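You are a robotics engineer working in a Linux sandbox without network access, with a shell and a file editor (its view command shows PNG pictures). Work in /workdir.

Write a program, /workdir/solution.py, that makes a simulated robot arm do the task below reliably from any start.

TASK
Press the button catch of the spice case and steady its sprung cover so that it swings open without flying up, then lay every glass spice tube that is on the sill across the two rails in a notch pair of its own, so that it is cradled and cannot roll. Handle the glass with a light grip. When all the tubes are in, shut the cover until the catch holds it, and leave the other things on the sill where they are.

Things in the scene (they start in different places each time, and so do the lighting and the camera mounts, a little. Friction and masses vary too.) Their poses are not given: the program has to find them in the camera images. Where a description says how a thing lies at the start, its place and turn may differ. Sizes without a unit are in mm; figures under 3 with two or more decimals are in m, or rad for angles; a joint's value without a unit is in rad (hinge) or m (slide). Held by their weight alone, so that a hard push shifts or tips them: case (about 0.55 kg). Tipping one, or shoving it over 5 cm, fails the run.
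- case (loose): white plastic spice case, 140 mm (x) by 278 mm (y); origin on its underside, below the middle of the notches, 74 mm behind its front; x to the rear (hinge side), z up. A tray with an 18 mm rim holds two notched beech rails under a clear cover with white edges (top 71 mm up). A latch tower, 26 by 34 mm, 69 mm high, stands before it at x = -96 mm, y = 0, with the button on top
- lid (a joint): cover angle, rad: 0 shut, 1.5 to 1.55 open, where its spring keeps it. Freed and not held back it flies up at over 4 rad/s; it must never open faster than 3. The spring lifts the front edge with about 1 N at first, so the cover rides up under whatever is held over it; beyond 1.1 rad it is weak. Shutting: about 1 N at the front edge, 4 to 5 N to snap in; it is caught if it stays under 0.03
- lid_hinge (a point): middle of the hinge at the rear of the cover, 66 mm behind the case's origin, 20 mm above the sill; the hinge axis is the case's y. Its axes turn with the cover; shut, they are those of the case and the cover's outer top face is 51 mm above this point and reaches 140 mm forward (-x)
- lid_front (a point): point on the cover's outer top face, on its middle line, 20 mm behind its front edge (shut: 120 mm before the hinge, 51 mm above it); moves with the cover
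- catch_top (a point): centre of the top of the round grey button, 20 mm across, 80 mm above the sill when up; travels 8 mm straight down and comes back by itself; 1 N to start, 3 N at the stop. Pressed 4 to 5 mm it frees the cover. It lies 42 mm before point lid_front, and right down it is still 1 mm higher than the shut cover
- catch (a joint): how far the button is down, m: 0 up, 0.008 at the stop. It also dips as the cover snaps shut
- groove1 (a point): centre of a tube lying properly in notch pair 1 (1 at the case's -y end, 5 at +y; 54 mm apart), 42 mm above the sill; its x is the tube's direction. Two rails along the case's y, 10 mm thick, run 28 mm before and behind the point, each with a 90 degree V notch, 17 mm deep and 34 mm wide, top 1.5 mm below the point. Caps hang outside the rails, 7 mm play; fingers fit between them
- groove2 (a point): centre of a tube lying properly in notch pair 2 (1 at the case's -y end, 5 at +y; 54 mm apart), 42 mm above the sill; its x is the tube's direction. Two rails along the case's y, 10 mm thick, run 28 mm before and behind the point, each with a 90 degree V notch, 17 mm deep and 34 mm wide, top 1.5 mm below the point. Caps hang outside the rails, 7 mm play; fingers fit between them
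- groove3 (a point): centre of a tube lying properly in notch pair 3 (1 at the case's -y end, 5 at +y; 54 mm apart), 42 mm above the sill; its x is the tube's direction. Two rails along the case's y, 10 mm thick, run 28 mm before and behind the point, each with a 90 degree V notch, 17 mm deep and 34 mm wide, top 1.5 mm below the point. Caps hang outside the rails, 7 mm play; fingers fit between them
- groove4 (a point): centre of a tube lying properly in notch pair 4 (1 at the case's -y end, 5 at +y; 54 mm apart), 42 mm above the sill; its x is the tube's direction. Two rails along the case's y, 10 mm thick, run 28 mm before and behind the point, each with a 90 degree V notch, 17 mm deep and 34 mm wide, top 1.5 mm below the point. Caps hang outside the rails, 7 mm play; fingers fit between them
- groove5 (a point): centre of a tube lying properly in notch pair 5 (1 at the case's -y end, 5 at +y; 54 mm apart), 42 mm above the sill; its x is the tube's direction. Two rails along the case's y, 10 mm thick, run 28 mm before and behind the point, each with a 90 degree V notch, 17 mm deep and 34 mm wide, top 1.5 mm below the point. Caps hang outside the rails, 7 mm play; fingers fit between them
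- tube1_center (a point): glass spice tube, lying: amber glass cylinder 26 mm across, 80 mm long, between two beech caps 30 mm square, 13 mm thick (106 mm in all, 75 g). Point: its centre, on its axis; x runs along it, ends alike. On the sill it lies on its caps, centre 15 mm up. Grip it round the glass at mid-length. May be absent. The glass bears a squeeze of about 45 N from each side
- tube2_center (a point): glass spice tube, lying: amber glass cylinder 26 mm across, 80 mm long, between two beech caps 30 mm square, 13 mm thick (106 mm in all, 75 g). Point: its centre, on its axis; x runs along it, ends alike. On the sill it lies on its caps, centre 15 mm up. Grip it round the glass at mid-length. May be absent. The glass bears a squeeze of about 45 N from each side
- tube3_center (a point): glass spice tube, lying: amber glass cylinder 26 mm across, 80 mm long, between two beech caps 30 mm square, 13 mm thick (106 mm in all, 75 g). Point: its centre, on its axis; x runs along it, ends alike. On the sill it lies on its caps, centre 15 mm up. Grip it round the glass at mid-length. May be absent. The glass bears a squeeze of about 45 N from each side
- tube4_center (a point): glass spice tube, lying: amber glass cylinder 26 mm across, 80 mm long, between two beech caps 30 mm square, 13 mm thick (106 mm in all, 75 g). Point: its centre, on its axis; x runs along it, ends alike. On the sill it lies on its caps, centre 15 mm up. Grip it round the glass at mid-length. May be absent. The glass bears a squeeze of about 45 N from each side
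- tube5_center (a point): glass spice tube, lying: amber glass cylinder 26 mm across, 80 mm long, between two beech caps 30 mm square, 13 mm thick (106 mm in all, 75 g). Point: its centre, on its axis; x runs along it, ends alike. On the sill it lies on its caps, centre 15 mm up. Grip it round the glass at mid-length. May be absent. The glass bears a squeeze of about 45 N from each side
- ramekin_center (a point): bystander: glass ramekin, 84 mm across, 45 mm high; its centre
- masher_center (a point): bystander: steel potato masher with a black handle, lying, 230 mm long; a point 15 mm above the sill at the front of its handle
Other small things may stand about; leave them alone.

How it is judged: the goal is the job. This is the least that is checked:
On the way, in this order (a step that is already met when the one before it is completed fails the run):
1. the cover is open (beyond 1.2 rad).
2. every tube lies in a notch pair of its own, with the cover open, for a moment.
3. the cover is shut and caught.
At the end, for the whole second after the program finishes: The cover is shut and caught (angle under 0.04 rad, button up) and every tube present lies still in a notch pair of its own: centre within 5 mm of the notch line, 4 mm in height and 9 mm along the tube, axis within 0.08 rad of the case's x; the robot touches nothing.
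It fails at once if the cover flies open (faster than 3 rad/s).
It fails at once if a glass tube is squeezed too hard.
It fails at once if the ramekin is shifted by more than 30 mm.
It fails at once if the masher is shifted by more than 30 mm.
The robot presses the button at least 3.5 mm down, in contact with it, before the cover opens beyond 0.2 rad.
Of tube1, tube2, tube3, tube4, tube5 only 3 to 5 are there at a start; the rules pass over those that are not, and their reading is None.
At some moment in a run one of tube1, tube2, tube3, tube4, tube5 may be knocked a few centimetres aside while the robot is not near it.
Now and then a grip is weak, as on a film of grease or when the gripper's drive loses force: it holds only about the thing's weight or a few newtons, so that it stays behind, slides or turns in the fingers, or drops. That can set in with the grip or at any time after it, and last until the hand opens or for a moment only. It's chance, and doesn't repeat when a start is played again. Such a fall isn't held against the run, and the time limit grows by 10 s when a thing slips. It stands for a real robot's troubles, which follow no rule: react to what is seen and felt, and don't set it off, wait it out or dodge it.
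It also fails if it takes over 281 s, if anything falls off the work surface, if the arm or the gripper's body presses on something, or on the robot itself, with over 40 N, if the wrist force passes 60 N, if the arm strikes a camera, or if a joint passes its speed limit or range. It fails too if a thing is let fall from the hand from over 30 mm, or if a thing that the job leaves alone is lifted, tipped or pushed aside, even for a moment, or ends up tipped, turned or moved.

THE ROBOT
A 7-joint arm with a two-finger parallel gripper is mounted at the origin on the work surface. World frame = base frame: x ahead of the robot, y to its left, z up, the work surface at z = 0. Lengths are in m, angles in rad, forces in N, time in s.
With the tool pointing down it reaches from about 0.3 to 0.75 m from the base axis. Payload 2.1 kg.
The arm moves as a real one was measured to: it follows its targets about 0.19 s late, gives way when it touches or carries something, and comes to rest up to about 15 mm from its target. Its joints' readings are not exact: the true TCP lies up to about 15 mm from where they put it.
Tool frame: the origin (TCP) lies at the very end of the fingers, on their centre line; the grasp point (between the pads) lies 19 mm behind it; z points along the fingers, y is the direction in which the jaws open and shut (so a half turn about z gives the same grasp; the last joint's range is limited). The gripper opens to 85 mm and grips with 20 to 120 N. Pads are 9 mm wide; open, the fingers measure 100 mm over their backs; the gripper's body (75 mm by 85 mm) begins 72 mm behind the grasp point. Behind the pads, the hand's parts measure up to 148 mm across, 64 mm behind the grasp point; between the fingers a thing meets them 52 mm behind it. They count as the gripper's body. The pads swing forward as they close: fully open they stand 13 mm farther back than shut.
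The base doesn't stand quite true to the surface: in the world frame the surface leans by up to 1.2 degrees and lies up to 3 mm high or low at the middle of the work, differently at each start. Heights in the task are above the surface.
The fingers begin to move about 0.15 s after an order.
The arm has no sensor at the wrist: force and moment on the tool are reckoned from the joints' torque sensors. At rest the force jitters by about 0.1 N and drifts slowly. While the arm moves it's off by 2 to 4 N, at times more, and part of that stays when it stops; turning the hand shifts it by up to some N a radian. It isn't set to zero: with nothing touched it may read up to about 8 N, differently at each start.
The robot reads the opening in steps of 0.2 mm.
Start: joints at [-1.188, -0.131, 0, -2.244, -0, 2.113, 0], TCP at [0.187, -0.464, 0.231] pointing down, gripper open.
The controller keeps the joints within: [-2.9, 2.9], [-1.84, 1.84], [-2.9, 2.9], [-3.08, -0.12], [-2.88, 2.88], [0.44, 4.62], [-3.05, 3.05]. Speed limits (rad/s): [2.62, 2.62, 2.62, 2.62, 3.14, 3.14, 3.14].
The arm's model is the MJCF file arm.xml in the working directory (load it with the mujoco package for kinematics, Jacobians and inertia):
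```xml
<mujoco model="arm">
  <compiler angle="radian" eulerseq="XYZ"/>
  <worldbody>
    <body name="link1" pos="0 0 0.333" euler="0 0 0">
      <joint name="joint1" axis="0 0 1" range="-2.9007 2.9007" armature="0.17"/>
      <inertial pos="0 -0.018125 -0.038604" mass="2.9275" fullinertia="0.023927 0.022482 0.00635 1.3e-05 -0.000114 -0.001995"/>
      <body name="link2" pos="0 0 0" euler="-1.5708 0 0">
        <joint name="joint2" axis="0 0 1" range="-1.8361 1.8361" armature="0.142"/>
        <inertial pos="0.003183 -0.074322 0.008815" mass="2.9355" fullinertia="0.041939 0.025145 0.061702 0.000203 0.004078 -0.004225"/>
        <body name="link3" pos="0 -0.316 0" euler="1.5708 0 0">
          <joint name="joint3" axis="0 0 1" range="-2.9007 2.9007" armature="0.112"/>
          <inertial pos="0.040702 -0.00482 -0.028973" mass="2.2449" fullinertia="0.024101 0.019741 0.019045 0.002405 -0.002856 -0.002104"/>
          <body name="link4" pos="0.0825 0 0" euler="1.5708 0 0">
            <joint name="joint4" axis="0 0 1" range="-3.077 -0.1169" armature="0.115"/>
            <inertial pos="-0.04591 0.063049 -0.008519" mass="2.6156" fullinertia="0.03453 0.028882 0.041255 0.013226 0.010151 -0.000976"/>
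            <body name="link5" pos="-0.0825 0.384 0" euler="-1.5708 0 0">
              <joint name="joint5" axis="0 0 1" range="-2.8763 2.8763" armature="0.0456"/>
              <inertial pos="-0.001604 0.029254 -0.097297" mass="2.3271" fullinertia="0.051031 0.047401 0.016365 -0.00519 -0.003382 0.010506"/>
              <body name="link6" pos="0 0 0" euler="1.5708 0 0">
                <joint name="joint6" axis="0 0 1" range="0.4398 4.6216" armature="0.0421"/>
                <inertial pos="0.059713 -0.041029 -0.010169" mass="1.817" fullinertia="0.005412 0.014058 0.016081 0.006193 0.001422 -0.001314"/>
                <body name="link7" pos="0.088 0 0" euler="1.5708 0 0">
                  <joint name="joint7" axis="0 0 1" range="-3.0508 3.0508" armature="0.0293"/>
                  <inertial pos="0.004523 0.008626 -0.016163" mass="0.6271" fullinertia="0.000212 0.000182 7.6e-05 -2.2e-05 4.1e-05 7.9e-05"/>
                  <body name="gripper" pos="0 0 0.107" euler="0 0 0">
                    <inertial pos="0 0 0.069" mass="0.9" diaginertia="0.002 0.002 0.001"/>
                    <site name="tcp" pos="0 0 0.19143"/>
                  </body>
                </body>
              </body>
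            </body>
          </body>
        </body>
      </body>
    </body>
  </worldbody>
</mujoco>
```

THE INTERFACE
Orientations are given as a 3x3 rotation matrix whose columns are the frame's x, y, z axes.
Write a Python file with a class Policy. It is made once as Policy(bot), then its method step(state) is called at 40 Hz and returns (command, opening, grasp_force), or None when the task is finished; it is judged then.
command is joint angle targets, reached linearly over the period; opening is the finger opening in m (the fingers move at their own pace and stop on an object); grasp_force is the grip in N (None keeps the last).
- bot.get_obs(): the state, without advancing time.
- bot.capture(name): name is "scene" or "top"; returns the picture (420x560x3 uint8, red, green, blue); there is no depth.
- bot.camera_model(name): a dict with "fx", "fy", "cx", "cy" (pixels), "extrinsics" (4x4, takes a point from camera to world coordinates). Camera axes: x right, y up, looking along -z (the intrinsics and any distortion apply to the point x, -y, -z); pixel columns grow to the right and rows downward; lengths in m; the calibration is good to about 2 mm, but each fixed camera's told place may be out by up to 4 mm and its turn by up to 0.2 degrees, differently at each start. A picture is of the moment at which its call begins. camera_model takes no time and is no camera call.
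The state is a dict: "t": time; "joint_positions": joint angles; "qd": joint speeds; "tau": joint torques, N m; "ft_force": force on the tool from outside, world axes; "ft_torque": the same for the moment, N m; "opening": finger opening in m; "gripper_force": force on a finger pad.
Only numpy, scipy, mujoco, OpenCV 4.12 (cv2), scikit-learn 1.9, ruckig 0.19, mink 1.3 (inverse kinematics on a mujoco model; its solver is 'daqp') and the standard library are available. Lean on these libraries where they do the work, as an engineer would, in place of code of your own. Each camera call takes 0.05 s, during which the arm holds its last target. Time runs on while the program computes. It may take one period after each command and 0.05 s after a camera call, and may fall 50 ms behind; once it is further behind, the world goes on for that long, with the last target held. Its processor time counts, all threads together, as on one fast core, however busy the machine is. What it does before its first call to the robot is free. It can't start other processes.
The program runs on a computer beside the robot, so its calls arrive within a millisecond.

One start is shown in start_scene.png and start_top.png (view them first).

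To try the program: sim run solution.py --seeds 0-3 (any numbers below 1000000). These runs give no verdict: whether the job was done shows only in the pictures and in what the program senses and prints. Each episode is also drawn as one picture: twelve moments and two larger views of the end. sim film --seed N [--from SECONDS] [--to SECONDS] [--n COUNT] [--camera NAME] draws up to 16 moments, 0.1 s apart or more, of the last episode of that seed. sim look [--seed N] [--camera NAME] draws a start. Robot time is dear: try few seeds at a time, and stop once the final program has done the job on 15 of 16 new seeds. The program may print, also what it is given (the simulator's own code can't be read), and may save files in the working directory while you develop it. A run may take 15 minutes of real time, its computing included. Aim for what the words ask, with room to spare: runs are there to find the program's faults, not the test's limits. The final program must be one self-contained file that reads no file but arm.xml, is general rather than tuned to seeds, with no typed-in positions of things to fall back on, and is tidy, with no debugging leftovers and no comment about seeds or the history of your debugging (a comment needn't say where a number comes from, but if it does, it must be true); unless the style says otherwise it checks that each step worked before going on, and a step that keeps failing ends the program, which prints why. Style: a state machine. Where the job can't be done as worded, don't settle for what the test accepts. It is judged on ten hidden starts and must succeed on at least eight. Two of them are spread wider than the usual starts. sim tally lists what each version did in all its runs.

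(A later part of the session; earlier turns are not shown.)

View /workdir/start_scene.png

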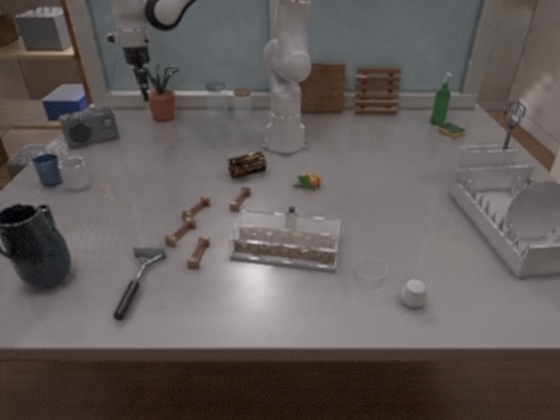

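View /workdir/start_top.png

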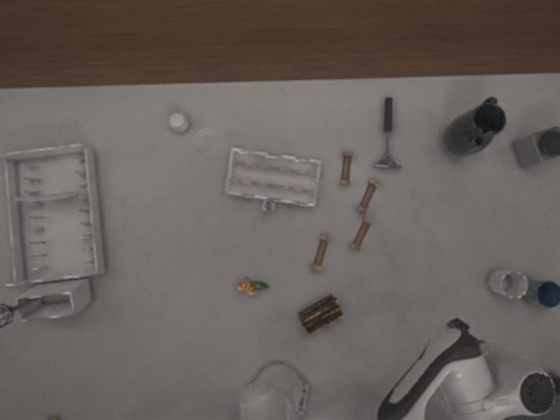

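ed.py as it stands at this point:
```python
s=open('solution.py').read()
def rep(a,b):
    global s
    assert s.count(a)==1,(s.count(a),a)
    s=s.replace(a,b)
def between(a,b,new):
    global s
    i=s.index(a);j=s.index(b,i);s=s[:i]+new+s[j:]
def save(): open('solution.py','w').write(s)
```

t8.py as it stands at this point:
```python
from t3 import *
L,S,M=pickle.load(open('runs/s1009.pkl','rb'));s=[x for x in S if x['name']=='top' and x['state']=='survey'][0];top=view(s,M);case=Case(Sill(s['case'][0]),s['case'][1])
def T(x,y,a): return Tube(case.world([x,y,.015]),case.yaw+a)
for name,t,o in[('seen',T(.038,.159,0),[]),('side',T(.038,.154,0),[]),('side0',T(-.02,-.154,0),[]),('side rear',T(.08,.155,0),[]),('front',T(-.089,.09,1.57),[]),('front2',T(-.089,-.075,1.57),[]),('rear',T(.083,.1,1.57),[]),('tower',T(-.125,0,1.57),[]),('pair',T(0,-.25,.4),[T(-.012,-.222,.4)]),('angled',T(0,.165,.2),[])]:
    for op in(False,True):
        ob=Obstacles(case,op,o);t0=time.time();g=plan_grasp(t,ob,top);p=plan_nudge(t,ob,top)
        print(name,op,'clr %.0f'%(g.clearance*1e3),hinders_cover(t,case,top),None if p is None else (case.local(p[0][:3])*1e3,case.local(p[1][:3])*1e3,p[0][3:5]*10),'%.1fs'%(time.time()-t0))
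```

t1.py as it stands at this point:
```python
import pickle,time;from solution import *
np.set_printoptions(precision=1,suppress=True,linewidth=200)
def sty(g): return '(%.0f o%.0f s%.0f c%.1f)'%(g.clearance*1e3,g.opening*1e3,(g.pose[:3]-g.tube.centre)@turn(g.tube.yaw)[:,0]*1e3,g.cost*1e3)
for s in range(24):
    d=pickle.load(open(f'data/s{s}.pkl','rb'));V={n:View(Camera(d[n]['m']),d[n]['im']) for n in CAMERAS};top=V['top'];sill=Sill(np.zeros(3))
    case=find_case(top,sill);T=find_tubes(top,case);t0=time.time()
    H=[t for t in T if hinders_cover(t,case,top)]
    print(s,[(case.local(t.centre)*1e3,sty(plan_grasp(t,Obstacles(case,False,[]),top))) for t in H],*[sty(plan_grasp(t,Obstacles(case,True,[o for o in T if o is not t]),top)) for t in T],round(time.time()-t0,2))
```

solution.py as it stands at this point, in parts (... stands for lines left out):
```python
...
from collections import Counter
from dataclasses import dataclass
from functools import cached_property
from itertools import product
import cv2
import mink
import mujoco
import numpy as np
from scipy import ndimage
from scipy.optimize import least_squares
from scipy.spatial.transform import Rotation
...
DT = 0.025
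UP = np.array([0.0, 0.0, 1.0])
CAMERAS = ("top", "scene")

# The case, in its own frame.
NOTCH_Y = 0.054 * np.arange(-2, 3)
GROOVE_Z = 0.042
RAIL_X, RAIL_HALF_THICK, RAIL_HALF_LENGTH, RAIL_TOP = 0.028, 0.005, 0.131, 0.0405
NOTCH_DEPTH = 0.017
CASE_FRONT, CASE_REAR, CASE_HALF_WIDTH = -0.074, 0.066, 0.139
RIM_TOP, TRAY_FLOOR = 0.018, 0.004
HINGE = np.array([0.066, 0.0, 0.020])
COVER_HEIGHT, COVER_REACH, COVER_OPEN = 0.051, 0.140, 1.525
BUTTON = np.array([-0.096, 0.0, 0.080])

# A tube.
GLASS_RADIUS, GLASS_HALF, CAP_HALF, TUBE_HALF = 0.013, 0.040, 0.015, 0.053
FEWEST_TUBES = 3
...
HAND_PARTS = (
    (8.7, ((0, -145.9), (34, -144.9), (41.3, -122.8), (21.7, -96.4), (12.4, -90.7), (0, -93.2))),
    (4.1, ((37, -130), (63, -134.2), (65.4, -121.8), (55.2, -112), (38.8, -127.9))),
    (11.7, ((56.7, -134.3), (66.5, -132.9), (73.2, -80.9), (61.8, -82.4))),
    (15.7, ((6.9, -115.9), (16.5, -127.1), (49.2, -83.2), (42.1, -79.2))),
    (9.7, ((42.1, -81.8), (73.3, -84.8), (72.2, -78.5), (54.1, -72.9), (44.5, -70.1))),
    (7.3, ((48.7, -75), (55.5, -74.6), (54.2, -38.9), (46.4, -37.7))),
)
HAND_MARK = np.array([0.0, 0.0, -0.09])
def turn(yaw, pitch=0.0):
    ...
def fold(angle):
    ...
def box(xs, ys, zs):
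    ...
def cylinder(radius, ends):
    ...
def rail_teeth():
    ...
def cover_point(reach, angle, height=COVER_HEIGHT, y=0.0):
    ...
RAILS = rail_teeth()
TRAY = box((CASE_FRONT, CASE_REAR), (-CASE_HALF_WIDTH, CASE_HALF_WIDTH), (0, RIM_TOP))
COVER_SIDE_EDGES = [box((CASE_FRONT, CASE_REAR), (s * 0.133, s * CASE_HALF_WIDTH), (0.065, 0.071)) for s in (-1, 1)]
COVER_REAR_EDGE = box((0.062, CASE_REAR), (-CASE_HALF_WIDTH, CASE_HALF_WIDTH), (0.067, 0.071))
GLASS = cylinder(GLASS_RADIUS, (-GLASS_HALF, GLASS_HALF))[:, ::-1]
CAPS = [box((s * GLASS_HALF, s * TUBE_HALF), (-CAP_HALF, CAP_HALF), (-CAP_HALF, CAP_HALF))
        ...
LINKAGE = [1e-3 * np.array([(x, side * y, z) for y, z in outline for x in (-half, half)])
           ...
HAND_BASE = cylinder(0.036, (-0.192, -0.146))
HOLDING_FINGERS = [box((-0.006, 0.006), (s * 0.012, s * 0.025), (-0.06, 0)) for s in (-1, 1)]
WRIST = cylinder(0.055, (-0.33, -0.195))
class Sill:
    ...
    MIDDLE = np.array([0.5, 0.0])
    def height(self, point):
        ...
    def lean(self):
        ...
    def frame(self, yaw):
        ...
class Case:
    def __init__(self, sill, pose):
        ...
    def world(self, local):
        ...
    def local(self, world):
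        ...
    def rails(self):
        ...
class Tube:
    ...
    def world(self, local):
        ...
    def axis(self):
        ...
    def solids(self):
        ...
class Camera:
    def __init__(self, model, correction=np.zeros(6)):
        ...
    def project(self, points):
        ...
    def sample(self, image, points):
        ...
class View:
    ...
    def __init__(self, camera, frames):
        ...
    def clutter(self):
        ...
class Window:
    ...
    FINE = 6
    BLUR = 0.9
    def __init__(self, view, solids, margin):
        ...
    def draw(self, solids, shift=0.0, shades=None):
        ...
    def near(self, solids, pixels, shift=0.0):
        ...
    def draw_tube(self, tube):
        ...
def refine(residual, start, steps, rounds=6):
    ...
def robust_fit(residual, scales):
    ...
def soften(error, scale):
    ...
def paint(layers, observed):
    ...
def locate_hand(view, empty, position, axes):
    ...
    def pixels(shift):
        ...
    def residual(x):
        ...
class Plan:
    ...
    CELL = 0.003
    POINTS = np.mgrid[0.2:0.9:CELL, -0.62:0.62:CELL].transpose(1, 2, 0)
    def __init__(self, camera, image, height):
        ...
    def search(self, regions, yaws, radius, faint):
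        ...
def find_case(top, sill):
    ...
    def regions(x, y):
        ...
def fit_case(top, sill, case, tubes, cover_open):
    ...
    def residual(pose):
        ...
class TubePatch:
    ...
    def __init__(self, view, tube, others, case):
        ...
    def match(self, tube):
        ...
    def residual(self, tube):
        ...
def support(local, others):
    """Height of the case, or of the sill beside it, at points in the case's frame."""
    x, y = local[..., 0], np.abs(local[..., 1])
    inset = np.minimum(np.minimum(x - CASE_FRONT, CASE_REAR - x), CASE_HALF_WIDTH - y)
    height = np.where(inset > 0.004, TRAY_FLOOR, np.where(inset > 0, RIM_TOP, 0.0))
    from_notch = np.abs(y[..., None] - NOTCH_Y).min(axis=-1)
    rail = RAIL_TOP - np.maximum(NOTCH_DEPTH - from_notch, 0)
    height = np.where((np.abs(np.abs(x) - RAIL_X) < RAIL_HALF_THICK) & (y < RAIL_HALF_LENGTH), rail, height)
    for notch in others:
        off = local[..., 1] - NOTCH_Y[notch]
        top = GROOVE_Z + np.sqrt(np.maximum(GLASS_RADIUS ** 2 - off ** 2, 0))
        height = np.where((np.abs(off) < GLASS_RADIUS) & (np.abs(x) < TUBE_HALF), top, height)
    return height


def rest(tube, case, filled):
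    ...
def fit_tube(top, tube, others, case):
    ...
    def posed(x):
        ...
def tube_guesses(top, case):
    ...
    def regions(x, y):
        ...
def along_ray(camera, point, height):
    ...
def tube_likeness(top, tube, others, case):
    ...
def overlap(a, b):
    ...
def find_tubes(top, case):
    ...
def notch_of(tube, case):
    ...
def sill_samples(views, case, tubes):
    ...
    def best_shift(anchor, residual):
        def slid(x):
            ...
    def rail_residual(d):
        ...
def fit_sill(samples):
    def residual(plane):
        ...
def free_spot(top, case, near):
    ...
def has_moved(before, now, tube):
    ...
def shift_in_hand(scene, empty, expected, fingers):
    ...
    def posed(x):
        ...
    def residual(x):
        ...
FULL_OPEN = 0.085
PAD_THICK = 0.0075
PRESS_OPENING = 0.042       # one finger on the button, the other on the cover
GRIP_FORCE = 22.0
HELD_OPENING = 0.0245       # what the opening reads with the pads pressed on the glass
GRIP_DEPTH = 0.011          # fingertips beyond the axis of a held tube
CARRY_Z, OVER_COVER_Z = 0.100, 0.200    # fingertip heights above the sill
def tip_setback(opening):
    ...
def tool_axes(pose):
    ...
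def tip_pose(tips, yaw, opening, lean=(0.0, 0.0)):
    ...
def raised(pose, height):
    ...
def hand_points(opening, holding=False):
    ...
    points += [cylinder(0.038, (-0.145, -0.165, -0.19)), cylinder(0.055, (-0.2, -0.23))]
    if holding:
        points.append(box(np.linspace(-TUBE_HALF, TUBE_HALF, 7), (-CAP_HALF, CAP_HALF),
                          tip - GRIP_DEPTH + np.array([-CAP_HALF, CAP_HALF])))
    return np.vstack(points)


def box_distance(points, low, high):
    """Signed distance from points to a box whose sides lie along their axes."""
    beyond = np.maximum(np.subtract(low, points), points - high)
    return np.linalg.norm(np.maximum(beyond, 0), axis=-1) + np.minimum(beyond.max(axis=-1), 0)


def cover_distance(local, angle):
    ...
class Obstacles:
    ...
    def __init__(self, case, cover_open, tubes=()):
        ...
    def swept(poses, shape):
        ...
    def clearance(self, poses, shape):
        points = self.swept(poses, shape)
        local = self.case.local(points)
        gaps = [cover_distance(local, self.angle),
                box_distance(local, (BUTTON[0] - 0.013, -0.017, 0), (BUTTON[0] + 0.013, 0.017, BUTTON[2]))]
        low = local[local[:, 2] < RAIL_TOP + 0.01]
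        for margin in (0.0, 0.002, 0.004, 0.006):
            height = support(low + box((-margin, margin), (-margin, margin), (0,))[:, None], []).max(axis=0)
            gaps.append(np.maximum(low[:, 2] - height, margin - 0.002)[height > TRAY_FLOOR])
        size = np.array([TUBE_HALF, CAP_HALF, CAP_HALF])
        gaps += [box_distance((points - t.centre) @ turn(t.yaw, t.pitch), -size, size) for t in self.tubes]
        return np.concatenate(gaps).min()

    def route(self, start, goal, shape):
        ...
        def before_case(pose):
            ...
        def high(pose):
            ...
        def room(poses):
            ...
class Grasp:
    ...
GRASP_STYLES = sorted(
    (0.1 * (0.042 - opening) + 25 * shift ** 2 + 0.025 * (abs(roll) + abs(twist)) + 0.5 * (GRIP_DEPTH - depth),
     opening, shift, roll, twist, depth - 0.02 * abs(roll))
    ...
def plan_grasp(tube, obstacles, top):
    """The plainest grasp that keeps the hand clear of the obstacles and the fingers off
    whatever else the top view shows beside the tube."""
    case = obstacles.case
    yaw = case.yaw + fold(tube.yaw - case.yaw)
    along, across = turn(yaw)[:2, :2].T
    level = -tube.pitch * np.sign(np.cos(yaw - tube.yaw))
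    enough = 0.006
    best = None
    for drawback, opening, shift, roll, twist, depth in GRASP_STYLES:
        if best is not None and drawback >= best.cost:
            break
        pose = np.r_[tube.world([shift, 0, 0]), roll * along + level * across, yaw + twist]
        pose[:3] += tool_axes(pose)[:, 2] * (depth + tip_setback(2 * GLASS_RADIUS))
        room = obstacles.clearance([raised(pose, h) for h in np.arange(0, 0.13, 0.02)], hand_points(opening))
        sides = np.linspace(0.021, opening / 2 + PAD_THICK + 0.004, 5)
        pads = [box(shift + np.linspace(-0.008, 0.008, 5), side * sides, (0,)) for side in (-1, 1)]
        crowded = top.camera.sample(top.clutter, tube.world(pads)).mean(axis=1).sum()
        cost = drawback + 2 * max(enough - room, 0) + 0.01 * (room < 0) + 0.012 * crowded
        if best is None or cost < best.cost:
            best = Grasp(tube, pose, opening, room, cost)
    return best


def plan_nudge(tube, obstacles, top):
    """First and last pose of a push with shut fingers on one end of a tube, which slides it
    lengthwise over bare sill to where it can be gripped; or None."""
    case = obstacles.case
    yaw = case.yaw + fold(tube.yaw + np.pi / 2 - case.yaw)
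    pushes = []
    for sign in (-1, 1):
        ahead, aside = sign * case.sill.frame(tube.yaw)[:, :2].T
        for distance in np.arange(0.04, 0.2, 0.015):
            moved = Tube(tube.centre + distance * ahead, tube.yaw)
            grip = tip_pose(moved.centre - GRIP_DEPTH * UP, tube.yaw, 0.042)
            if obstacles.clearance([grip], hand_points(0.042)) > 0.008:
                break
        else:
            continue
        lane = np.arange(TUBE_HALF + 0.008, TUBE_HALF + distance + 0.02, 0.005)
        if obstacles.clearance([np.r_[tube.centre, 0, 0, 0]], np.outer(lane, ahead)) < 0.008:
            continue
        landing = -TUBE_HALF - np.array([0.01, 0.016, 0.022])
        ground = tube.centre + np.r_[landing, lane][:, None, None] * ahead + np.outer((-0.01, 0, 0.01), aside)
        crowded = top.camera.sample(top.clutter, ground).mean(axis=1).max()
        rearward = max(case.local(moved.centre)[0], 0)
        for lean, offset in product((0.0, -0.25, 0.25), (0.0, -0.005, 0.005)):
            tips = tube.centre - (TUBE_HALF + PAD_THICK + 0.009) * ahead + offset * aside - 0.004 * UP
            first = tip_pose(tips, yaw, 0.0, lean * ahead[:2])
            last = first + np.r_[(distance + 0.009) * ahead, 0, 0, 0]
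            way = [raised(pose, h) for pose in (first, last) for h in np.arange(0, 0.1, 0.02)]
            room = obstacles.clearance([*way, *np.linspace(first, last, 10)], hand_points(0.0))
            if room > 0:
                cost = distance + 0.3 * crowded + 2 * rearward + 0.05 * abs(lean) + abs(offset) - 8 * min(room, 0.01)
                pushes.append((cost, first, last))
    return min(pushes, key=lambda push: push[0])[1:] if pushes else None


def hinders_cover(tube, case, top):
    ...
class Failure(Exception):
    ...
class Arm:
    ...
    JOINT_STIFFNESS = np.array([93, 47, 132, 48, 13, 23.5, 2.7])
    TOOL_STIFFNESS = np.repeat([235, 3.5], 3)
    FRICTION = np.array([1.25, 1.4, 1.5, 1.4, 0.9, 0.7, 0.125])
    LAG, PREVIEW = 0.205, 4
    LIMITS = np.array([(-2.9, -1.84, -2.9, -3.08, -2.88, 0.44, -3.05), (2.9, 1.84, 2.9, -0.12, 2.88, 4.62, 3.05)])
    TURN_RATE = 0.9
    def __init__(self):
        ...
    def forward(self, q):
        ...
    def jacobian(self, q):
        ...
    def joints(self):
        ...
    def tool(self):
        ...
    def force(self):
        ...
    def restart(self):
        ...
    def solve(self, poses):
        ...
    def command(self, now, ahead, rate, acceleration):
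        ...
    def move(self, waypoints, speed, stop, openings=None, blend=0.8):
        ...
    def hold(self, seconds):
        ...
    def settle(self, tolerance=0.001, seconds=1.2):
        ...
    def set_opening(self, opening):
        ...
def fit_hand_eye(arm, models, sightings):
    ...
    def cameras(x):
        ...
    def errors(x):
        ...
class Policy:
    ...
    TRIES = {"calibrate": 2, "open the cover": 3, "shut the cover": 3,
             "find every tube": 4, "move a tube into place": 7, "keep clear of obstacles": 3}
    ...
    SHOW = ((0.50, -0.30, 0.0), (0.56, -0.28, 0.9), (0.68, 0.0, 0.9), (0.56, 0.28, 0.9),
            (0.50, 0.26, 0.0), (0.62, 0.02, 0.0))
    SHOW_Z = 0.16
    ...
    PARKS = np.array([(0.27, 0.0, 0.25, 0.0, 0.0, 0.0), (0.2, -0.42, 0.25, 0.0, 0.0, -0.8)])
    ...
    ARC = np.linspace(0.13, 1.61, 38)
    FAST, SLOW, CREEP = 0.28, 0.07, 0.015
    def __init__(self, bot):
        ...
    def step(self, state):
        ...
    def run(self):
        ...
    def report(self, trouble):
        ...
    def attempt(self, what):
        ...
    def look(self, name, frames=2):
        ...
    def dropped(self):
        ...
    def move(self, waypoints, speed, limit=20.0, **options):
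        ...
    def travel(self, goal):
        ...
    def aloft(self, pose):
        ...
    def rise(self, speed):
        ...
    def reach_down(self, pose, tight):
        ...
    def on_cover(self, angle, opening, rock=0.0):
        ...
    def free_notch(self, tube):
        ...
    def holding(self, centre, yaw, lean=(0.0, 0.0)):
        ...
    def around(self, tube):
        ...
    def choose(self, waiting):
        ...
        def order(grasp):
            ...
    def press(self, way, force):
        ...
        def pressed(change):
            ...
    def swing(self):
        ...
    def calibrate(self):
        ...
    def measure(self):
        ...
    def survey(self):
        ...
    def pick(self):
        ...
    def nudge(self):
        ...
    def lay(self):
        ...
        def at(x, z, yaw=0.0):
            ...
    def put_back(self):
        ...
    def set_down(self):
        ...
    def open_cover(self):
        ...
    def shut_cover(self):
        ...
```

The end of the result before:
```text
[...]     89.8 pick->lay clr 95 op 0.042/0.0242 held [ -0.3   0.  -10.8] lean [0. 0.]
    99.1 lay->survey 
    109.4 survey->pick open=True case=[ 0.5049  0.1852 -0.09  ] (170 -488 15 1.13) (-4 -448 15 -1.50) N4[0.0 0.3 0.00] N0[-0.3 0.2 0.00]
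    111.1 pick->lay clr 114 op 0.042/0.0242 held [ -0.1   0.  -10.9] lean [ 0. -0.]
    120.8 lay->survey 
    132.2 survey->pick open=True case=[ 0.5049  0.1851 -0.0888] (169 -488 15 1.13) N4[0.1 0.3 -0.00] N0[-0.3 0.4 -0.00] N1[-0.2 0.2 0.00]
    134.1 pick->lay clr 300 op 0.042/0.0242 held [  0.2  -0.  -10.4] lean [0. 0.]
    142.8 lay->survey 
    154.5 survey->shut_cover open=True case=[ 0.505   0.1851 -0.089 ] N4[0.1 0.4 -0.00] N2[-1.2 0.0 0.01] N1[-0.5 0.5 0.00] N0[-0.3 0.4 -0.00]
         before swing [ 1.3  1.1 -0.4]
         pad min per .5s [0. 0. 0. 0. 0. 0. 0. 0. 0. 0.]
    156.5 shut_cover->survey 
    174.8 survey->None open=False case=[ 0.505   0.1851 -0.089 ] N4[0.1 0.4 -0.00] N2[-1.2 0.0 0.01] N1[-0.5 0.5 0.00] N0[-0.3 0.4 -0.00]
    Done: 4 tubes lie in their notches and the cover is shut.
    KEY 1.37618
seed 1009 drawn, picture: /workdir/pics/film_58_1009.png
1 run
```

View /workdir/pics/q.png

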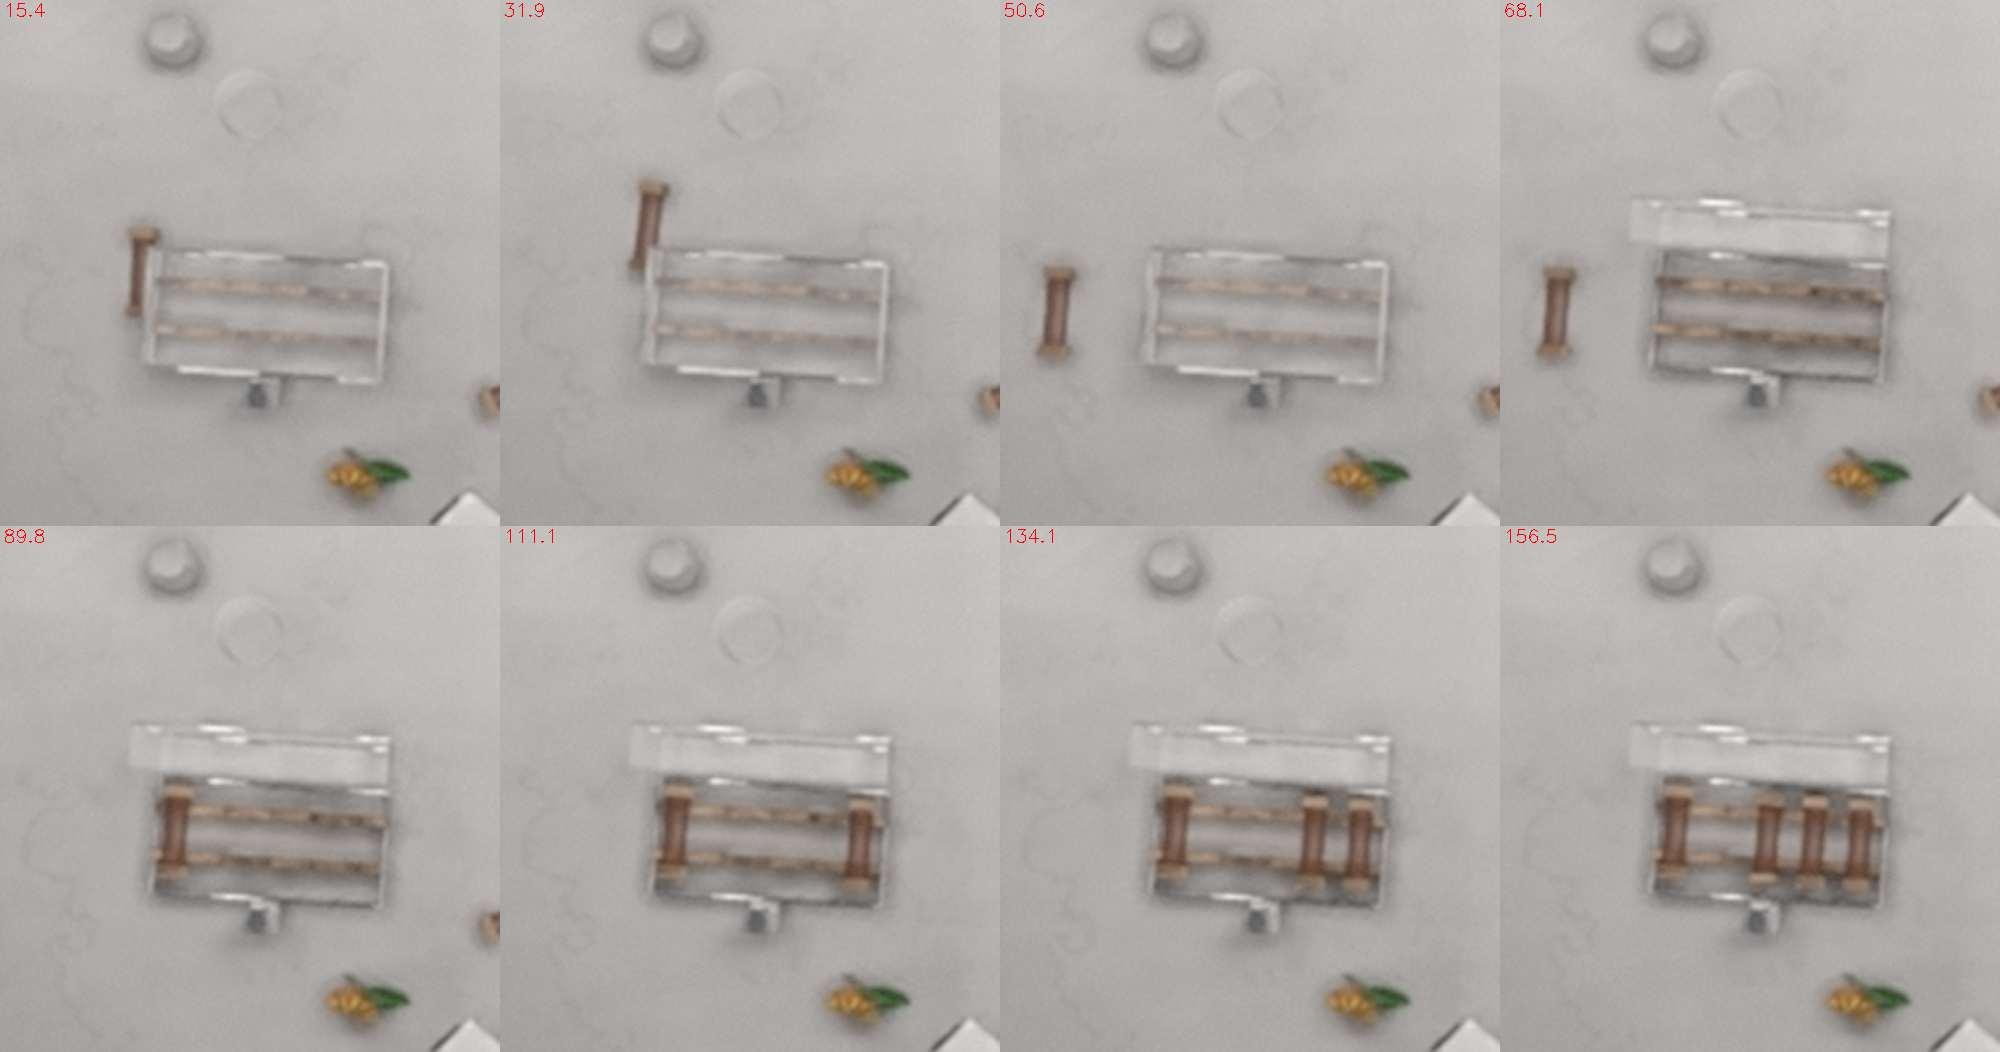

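```bash
cd /workdir; cat > e11.py <<'E'
from ed import *
rep('''def box_distance(''','''def gripping_points(opening):
    """The hand's points and those that the pads sweep through as they close on the glass."""
    sides = np.outer((-1, 1), np.linspace(CAP_HALF, opening / 2 + PAD_THICK, 5)).ravel()
    return np.vstack([hand_points(opening), box((-0.0045, 0.0045), sides, (-tip_setback(opening),))])


def box_distance(''')
rep("np.arange(0, 0.13, 0.02)], hand_points(opening))","np.arange(0, 0.13, 0.02)], gripping_points(opening))")
rep("[grip], hand_points(0.042)) > 0.008","[grip], gripping_points(0.042)) > 0.008")
rep('''        low = local[local[:, 2] < RAIL_TOP + 0.01]
''','''        from_rim = np.abs(box_distance(local[:, :2], (CASE_FRONT, -CASE_HALF_WIDTH), (CASE_REAR, CASE_HALF_WIDTH))
                          + RIM_THICK / 2) - RIM_THICK / 2
        gaps.append(np.maximum(from_rim, local[:, 2] - RIM_TOP))
        low = local[local[:, 2] < RAIL_TOP + 0.01]
''')
rep("[height > TRAY_FLOOR])","[height > RIM_TOP])")
rep("RIM_TOP, TRAY_FLOOR = 0.018, 0.004","RIM_TOP, RIM_THICK, TRAY_FLOOR = 0.018, 0.004, 0.004")
rep("inset > 0.004, TRAY","inset > RIM_THICK, TRAY")
rep("np.outer(lane, ahead)) < 0.008","np.outer(lane, ahead)) < 0.002")
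save()
E
python e11.py; sed -i "s/('angled',/('notch',Tube(case.world([-.008,.054,.043]),case.yaw),[]),('notchend',Tube(case.world([-.02,.108,.045]),case.yaw),[]),('angled',/" t8.py; OMP_NUM_THREADS=1 python t8.py | grep True\ clr; OMP_NUM_THREADS=1 python t1.py | cut -c1-170; awk 'length>120{print FNR": "length}' solution.py
```

```text
seen True clr 0 True (array([-31.5, 158.9,  11. ]), array([ 92.5, 158.9,  11. ]), array([-2.5,  0.2])) 0.2s
side True clr -2 True (array([-31.5, 153.9,  11. ]), array([107.5, 153.9,  11. ]), array([-2.5,  0.2])) 0.3s
side0 True clr -1 False (array([  49.5, -154. ,   11. ]), array([ -29.5, -154. ,   11. ]), array([ 2.5, -0.2])) 0.5s
side rear True clr -2 True (array([ 10.5, 154.9,  11. ]), array([104.5, 154.9,  11. ]), array([-2.5,  0.2])) 0.3s
front True clr -1 False None 0.5s
front2 True clr -1 False None 0.5s
rear True clr -18 True None 0.3s
tower True clr 8 False (array([-125. ,   69.4,   11. ]), array([-125. ,   20.4,   11. ]), array([-0.2, -2.5])) 0.6s
pair True clr -9 False (array([ -64. , -277.1,   11. ]), array([   8.7, -246.4,   11. ]), array([0., 0.])) 0.3s
notch True clr 32 False None 0.3s
notchend True clr 17 False None 0.3s
angled True clr 2 False (array([ 68.1, 178.8,  11. ]), array([-38.7, 157.1,  11. ]), array([-2.5, -0.3])) 0.3s
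0 [] (42 o42 s0 c0.0) (85 o42 s0 c0.0) (56 o42 s0 c0.0) (71 o42 s0 c0.0) (85 o42 s0 c0.0) 0.02
1 [(array([110. , 193.2,  15. ]), '(26 o42 s0 c0.0)')] (4 o42 s-0 c8.6) (105 o42 s0 c0.0) (56 o42 s0 c0.0) (84 o42 s0 c0.0) (51 o42 s0 c0.0) 0.13
2 [] (59 o42 s0 c0.0) (17 o42 s0 c0.0) (48 o42 s0 c0.0) (25 o42 s0 c0.0) (41 o42 s0 c0.0) 0.02
3 [] (87 o42 s0 c0.0) (129 o42 s0 c0.0) (22 o42 s0 c0.0) (27 o42 s0 c0.0) (90 o42 s0 c0.0) 0.02
4 [] (73 o42 s0 c0.0) (46 o42 s0 c0.0) (32 o42 s0 c0.0) (61 o42 s0 c0.0) (87 o42 s0 c0.0) 0.02
5 [(array([110.3, 161.5,  15. ]), '(12 o42 s-0 c3.8)')] (43 o42 s0 c0.0) (64 o42 s0 c0.0) (0 o42 s29 c39.9) (59 o42 s0 c0.0) (83 o42 s0 c0.0) 0.44
6 [] (72 o42 s0 c0.0) (66 o42 s0 c0.0) (92 o42 s0 c0.0) 0.01
7 [] (57 o42 s0 c0.0) (39 o42 s0 c0.0) (32 o42 s0 c0.0) 0.01
8 [] (74 o42 s0 c0.0) (120 o42 s0 c0.0) (54 o42 s0 c0.0) (99 o42 s0 c0.0) 0.02
9 [] (81 o42 s0 c0.0) (66 o42 s0 c0.0) (53 o42 s0 c0.0) 0.02
10 [] (48 o42 s0 c0.0) (277 o42 s0 c0.0) (111 o42 s0 c0.0) 0.01
11 [] (10 o42 s0 c0.0) (60 o42 s0 c0.0) (58 o42 s0 c0.0) (49 o42 s0 c0.0) 0.02
12 [] (50 o42 s0 c0.9) (53 o42 s0 c0.7) (78 o42 s0 c0.2) (72 o42 s0 c0.0) 0.02
13 [(array([112.6, 146.9,  15. ]), '(7 o34 s0 c0.8)')] (44 o42 s0 c0.0) (46 o42 s0 c0.0) (97 o42 s0 c0.0) (6 o42 s29 c28.9) 0.36
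14 [] (88 o42 s0 c0.0) (71 o42 s0 c0.0) (38 o42 s0 c0.0) 0.01
15 [] (147 o42 s0 c0.0) (48 o42 s0 c0.0) (99 o42 s0 c0.0) 0.01
16 [] (135 o42 s0 c0.0) (56 o42 s0 c0.0) (161 o42 s0 c4.6) (41 o42 s0 c0.0) (82 o42 s0 c0.0) 0.07
17 [] (56 o42 s0 c0.0) (268 o42 s0 c0.0) (106 o42 s0 c0.0) (20 o42 s0 c0.0) 0.02
18 [] (48 o42 s0 c0.0) (101 o42 s0 c0.0) (12 o42 s0 c0.0) (122 o42 s0 c0.0) (46 o42 s0 c0.0) 0.02
19 [] (114 o42 s0 c0.0) (107 o42 s0 c0.0) (55 o42 s0 c0.0) (89 o42 s0 c0.0) 0.02
20 [] (111 o42 s0 c0.0) (56 o42 s0 c0.0) (84 o42 s0 c0.0) (67 o42 s0 c0.0) (85 o42 s0 c0.0) 0.02
21 [] (71 o42 s0 c0.0) (89 o42 s0 c0.0) (74 o42 s0 c0.0) 0.01
22 [] (240 o42 s0 c0.0) (58 o42 s0 c0.0) (52 o42 s0 c0.0) (38 o42 s0 c0.0) (50 o42 s0 c0.1) 0.02
23 [] (112 o42 s0 c0.0) (154 o42 s0 c0.0) (73 o42 s0 c0.0) (51 o42 s0 c0.0) (24 o42 s0 c0.0) 0.02
```

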